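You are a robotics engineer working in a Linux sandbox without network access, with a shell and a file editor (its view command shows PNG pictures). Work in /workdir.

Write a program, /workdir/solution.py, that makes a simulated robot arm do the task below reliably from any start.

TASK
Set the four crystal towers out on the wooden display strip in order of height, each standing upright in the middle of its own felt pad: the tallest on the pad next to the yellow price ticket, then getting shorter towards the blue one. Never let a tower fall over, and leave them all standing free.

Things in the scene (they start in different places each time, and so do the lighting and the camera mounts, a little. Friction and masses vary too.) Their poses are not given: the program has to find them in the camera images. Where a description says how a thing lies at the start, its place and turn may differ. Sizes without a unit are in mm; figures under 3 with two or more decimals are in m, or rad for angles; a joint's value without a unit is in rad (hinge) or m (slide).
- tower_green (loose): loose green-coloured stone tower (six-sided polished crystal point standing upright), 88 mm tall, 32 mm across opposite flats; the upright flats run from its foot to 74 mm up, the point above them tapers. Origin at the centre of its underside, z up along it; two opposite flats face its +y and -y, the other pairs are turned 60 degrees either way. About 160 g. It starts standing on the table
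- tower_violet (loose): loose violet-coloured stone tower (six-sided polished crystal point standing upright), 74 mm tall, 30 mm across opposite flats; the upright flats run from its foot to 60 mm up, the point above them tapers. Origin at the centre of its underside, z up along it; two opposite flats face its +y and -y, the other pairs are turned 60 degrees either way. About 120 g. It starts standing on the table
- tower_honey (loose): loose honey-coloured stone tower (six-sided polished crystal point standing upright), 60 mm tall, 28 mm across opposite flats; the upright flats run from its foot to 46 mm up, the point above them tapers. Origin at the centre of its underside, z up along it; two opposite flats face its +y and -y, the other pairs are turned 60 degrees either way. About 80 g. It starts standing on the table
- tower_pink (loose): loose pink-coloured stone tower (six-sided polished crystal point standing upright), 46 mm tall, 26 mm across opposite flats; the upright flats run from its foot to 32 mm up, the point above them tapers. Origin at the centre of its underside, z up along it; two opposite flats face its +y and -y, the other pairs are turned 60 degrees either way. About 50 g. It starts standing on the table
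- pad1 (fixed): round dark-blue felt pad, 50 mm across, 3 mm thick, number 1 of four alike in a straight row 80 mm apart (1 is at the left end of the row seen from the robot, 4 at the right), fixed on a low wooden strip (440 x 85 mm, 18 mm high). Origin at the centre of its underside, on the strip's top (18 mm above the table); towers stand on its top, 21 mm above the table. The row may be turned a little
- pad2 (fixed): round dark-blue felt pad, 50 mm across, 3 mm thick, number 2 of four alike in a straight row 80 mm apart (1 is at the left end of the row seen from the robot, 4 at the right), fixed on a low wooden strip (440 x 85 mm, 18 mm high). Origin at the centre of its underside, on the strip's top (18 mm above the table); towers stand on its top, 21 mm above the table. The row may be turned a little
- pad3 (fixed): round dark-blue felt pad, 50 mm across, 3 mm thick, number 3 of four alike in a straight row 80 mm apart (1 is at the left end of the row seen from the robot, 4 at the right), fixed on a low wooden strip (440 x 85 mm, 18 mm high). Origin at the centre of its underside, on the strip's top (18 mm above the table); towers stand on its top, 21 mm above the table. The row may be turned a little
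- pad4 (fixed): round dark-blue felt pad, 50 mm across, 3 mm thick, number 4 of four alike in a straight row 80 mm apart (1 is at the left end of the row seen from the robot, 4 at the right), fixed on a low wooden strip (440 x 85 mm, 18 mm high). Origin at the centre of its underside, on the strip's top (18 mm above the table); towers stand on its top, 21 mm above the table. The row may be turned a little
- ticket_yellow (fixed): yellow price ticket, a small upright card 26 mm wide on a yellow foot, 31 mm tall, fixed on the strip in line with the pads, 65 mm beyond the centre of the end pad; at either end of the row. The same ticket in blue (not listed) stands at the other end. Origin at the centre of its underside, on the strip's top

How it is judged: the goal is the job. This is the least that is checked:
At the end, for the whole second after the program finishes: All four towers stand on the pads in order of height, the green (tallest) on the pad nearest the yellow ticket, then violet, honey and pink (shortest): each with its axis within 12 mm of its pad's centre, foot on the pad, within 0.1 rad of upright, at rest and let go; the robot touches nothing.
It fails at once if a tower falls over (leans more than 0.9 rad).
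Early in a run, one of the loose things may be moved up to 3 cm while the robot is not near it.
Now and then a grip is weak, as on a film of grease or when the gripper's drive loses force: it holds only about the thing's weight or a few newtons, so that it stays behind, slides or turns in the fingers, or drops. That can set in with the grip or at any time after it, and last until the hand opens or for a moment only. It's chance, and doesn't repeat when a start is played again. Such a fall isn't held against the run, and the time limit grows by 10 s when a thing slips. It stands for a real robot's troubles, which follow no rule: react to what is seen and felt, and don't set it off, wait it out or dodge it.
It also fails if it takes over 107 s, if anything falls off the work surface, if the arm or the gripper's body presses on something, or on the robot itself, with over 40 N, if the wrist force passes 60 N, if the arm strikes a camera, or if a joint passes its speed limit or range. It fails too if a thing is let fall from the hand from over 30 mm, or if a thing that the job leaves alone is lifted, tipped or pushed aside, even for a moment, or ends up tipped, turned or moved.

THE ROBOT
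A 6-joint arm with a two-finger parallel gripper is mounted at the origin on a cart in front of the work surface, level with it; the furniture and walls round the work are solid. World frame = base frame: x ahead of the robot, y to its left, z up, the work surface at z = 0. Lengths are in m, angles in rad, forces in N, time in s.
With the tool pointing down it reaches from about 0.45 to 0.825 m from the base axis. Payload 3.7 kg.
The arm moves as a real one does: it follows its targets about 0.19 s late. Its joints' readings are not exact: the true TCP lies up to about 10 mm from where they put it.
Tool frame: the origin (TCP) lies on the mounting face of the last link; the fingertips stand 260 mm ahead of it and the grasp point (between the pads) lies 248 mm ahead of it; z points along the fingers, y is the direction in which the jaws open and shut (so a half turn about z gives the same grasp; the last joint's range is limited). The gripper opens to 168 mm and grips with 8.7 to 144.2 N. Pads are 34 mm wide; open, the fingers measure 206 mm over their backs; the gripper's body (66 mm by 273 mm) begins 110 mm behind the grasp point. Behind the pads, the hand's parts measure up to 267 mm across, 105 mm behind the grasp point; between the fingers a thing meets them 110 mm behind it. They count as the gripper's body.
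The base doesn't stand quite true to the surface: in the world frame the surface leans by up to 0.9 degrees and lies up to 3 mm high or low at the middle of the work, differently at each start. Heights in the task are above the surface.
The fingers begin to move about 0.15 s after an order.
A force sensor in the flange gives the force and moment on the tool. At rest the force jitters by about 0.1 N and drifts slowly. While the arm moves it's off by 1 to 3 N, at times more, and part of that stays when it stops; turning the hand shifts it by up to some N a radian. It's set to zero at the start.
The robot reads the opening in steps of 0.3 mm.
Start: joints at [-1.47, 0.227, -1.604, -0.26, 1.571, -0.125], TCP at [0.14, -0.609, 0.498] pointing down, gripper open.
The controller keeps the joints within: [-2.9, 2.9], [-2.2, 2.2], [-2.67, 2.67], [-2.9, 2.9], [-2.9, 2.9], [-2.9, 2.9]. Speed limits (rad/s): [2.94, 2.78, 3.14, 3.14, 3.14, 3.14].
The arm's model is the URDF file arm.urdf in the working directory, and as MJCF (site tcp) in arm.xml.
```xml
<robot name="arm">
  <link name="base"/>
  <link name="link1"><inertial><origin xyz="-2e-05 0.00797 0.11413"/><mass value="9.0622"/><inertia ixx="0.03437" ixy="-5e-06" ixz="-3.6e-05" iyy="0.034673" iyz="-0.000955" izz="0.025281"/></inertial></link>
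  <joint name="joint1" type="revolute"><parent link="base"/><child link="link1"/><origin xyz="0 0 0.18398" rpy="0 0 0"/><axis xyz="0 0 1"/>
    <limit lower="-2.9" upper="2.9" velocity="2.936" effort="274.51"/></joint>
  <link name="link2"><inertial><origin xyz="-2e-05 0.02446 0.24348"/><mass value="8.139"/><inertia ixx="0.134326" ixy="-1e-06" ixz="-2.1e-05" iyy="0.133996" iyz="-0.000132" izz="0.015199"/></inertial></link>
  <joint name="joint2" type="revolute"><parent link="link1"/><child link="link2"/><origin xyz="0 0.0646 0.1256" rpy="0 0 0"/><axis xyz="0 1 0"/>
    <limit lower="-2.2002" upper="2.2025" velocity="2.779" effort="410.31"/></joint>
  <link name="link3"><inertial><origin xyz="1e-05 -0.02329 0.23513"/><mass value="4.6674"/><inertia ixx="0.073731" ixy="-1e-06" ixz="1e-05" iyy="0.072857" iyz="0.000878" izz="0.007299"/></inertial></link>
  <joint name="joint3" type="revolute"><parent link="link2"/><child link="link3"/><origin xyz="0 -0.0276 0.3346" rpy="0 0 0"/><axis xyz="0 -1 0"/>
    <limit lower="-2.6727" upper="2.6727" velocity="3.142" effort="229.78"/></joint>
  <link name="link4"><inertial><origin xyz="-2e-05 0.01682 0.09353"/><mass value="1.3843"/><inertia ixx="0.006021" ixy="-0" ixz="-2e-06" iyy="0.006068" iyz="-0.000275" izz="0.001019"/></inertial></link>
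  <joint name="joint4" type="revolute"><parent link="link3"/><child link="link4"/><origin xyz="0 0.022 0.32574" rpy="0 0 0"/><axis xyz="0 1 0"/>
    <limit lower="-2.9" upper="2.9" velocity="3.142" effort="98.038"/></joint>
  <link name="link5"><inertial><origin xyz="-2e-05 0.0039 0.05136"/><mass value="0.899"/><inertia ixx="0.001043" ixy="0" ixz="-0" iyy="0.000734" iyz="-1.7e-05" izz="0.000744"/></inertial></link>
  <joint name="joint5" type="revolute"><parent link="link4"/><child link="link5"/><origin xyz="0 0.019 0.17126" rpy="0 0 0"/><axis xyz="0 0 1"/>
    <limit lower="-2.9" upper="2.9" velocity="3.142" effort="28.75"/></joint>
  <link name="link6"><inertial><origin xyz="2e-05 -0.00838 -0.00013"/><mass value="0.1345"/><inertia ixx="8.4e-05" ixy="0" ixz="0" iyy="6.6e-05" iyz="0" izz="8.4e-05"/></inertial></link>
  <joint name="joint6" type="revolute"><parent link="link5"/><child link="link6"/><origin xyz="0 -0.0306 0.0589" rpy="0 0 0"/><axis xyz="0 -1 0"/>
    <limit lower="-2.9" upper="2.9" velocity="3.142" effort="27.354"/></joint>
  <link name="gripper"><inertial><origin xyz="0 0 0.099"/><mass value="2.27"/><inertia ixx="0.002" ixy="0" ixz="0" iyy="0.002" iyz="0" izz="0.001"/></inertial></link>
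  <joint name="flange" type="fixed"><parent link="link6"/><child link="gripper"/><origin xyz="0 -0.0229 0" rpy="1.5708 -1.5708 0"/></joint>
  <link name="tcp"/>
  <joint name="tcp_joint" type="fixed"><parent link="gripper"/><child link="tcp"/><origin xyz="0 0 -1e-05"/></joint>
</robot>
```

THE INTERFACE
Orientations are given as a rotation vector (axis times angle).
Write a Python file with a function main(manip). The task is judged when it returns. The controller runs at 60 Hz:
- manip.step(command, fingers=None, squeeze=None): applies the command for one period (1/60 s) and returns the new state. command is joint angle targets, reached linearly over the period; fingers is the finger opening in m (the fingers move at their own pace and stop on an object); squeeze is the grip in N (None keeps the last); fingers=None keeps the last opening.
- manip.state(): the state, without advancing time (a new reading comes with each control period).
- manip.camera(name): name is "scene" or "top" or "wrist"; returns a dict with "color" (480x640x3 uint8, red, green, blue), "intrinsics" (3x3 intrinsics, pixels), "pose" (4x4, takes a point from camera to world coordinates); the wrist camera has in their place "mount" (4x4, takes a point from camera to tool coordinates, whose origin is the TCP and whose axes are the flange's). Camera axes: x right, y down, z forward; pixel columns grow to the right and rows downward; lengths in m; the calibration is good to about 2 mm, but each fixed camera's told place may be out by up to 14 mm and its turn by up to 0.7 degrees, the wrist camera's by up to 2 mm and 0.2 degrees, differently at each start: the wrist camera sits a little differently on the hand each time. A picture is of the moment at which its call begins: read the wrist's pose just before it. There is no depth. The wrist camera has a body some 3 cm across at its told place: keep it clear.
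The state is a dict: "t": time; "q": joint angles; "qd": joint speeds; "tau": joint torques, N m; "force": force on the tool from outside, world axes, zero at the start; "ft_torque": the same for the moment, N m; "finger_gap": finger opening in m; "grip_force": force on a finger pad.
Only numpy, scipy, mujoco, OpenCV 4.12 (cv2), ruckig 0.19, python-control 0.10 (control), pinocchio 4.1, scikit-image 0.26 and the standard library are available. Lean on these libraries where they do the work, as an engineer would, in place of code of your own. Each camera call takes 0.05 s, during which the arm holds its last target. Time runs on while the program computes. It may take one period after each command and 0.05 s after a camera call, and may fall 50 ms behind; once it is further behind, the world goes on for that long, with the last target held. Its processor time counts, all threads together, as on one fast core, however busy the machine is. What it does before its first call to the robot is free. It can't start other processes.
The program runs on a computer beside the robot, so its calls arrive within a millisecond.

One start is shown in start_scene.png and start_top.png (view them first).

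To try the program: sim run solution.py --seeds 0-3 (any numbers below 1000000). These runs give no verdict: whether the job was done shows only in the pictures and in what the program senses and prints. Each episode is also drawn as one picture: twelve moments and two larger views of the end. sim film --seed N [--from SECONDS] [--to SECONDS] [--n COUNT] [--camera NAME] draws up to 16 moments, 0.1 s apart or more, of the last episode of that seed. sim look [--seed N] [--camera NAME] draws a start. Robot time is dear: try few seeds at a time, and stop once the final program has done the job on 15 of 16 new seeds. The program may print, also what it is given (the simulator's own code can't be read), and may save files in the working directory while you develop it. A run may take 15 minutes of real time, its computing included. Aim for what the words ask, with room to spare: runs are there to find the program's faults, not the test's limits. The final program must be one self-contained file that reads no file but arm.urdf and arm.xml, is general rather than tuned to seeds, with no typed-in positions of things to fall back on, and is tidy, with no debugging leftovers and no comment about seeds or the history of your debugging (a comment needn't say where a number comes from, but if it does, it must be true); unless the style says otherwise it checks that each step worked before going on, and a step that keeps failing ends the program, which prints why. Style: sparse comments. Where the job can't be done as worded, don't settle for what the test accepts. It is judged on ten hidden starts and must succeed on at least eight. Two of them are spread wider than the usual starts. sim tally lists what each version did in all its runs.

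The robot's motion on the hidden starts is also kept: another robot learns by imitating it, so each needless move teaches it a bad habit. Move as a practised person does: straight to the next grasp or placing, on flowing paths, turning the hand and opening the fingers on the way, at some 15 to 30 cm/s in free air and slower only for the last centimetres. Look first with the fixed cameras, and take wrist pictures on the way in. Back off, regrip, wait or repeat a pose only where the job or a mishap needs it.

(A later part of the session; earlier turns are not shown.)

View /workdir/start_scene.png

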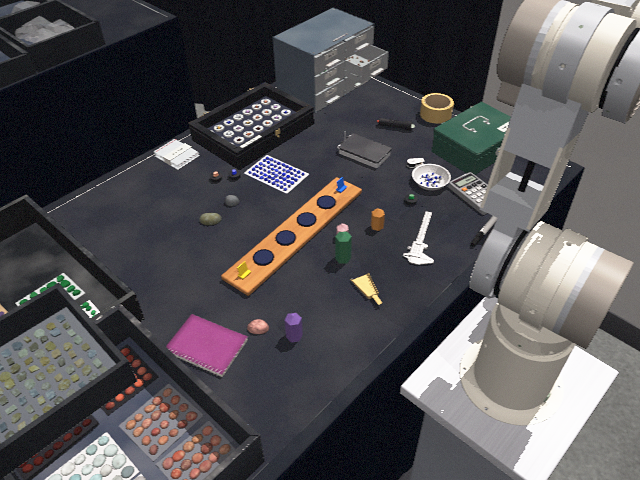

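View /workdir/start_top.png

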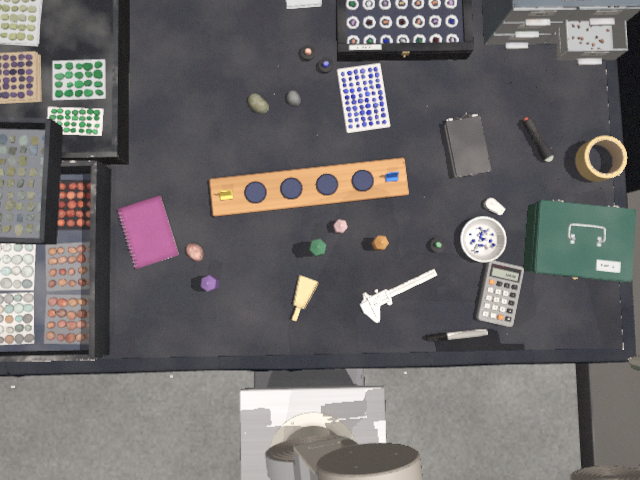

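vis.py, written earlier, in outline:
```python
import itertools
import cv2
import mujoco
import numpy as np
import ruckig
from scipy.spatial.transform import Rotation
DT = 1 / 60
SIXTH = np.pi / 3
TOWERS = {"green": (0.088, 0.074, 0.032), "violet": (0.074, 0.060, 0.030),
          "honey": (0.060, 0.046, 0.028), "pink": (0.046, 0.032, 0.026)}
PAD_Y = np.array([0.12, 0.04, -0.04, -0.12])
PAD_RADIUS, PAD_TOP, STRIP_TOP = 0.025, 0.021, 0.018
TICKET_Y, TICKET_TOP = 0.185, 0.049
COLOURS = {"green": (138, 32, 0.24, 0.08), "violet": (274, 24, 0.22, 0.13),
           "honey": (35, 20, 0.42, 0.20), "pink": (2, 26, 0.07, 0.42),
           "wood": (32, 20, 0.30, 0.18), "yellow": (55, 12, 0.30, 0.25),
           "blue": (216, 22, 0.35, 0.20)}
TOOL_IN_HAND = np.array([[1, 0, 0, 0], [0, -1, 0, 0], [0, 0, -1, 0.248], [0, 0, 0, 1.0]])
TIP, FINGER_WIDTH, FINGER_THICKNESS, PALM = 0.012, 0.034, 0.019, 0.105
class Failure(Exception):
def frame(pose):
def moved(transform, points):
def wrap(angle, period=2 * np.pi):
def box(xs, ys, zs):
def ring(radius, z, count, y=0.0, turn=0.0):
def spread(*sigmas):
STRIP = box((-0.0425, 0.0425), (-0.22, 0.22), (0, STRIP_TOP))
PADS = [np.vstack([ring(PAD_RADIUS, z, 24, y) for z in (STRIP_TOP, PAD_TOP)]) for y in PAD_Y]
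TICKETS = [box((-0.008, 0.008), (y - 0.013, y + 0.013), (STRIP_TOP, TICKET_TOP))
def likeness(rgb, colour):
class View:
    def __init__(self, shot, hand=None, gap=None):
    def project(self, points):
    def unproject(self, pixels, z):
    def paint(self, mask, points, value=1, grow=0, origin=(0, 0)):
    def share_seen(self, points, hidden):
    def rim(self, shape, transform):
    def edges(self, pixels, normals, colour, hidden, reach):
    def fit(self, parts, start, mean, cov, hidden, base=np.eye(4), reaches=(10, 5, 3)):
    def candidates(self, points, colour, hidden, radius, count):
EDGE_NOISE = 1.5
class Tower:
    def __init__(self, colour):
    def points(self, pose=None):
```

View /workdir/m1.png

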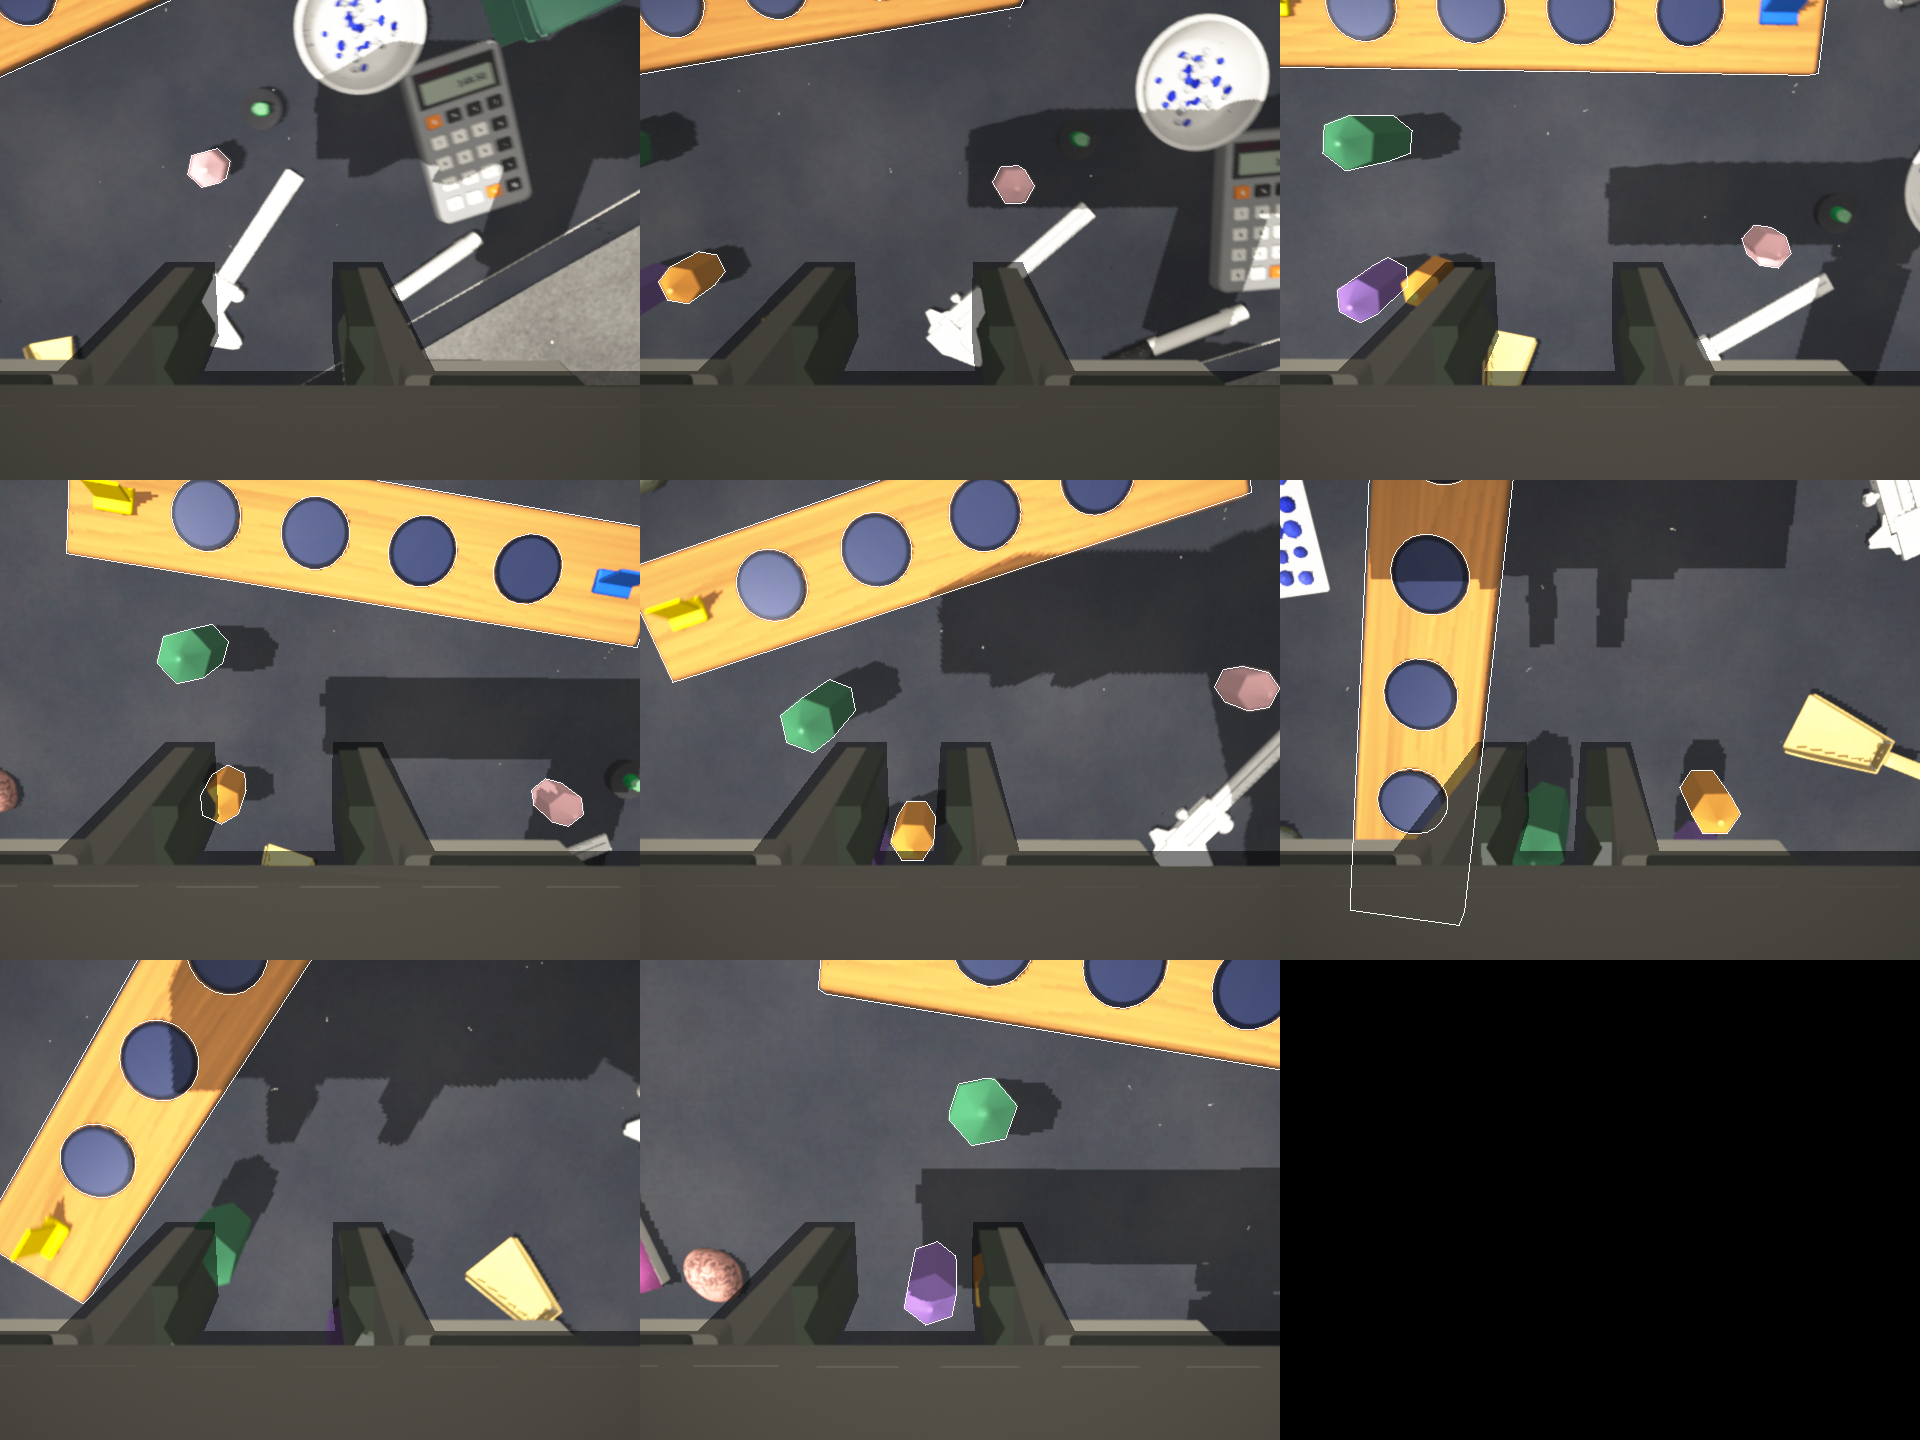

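```bash
cd /workdir; cat > t3.py <<'E'
from vis import *
import pickle,glob
np.set_printoptions(suppress=True,linewidth=200)
L=pickle.load(open('d/looks.pkl','rb'))
acc={c:[] for c in TOWERS}
def hsv(px): 
    h=cv2.cvtColor(px[None].astype(np.float32)/255,cv2.COLOR_RGB2HSV)[0]; h[:,0]=np.where(h[:,0]>320,h[:,0]-360,h[:,0]); return h
for s,o in L.items():
    top=View(o['top'])
    for c in TOWERS:
        tw=Tower(c); p=tw.points(np.r_[.55,0,0,0,0]); b,sh=top.candidates(p,c,top.covered,190,1)[0]
        u=(top.project([[.55,0,tw.height/2]])[0]+sh).round().astype(int)
        h=hsv(top.image[u[1]-3:u[1]+4,u[0]-3:u[0]+4].reshape(-1,3)); acc[c].append(np.median(h,0))
for c in acc: print(c,np.min(acc[c],0).round(2),np.median(acc[c],0).round(2),np.max(acc[c],0).round(2))
o=pickle.load(open(sorted(glob.glob('d/p*.pkl'))[0],'rb'))
im=o['pics'][5]['color']; px=im[78,315:382:3]; print(np.c_[px,hsv(px).round(2)])
im=o['pics'][2]['color']; px=im[240,0:60:6]; print(np.c_[px,hsv(px).round(2)])
im=o['pics'][0]['color']; px=im[205:215,268]; print(np.c_[px,hsv(px).round(2)])
E
python t3.py
```

```text
green [114.55   0.24   0.48] [135.37   0.32   0.55] [142.91   0.35   0.63]
violet [271.     0.26   0.54] [278.48   0.3    0.66] [292.68   0.32   0.78]
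honey [28.77  0.47  0.6 ] [31.84  0.5   0.85] [33.33  0.55  0.9 ]
pink [-3.87  0.13  0.85] [6.   0.17 0.89] [12.    0.23  1.  ]
[[115.    99.    98.     3.53   0.15   0.45]
 [116.    99.    99.     0.     0.15   0.45]
 [118.   100.   100.     0.     0.15   0.46]
 [118.   101.   101.     0.     0.14   0.46]
 [254.   234.   227.    15.56   0.11   1.  ]
 [255.   242.   236.    18.95   0.07   1.  ]
 [255.   241.   235.    18.     0.08   1.  ]
 [255.   241.   235.    18.     0.08   1.  ]
 [255.   242.   235.    21.     0.08   1.  ]
 [255.   240.   235.    15.     0.08   1.  ]
 [255.   237.   231.    15.     0.09   1.  ]
 [255.   253.   252.    20.     0.01   1.  ]
 [255.   244.   238.    21.18   0.07   1.  ]
 [254.   226.   219.    12.     0.14   1.  ]
 [254.   224.   219.     8.57   0.14   1.  ]
 [254.   226.   219.    12.     0.14   1.  ]
 [254.   229.   222.    13.12   0.13   1.  ]
 [254.   231.   223.    15.48   0.12   1.  ]
 [237.   182.   174.     7.62   0.27   0.93]
 [102.    78.    77.     2.4    0.25   0.4 ]
 [123.   103.   103.     0.     0.16   0.48]
 [121.   104.   103.     3.33   0.15   0.47]
 [120.   105.   105.     0.     0.12   0.47]]
[[255.   224.    90.    48.73   0.65   1.  ]
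 [255.   224.    89.    48.8    0.65   1.  ]
 [255.   224.    89.    48.8    0.65   1.  ]
 [255.   224.    89.    48.8    0.65   1.  ]
 [214.   138.    61.    30.2    0.71   0.84]
 [206.   134.    61.    30.21   0.7    0.81]
 [199.   128.    57.    30.     0.71   0.78]
 [168.   109.    51.    29.74   0.7    0.66]
 [168.   108.    51.    29.23   0.7    0.66]
 [ 91.    89.    92.   280.     0.03   0.36]]
[[254.   253.   250.    45.     0.02   1.  ]
 [254.   253.   249.    48.     0.02   1.  ]
 [253.   251.   246.    42.86   0.03   0.99]
 [248.   244.   233.    44.     0.06   0.97]
 [237.   229.   217.    36.     0.08   0.93]
 [235.   227.   213.    38.18   0.09   0.92]
 [246.   241.   229.    42.35   0.07   0.96]
 [252.   250.   242.    48.     0.04   0.99]
 [254.   253.   248.    50.     0.02   1.  ]
 [254.   253.   250.    45.     0.02   1.  ]]
```

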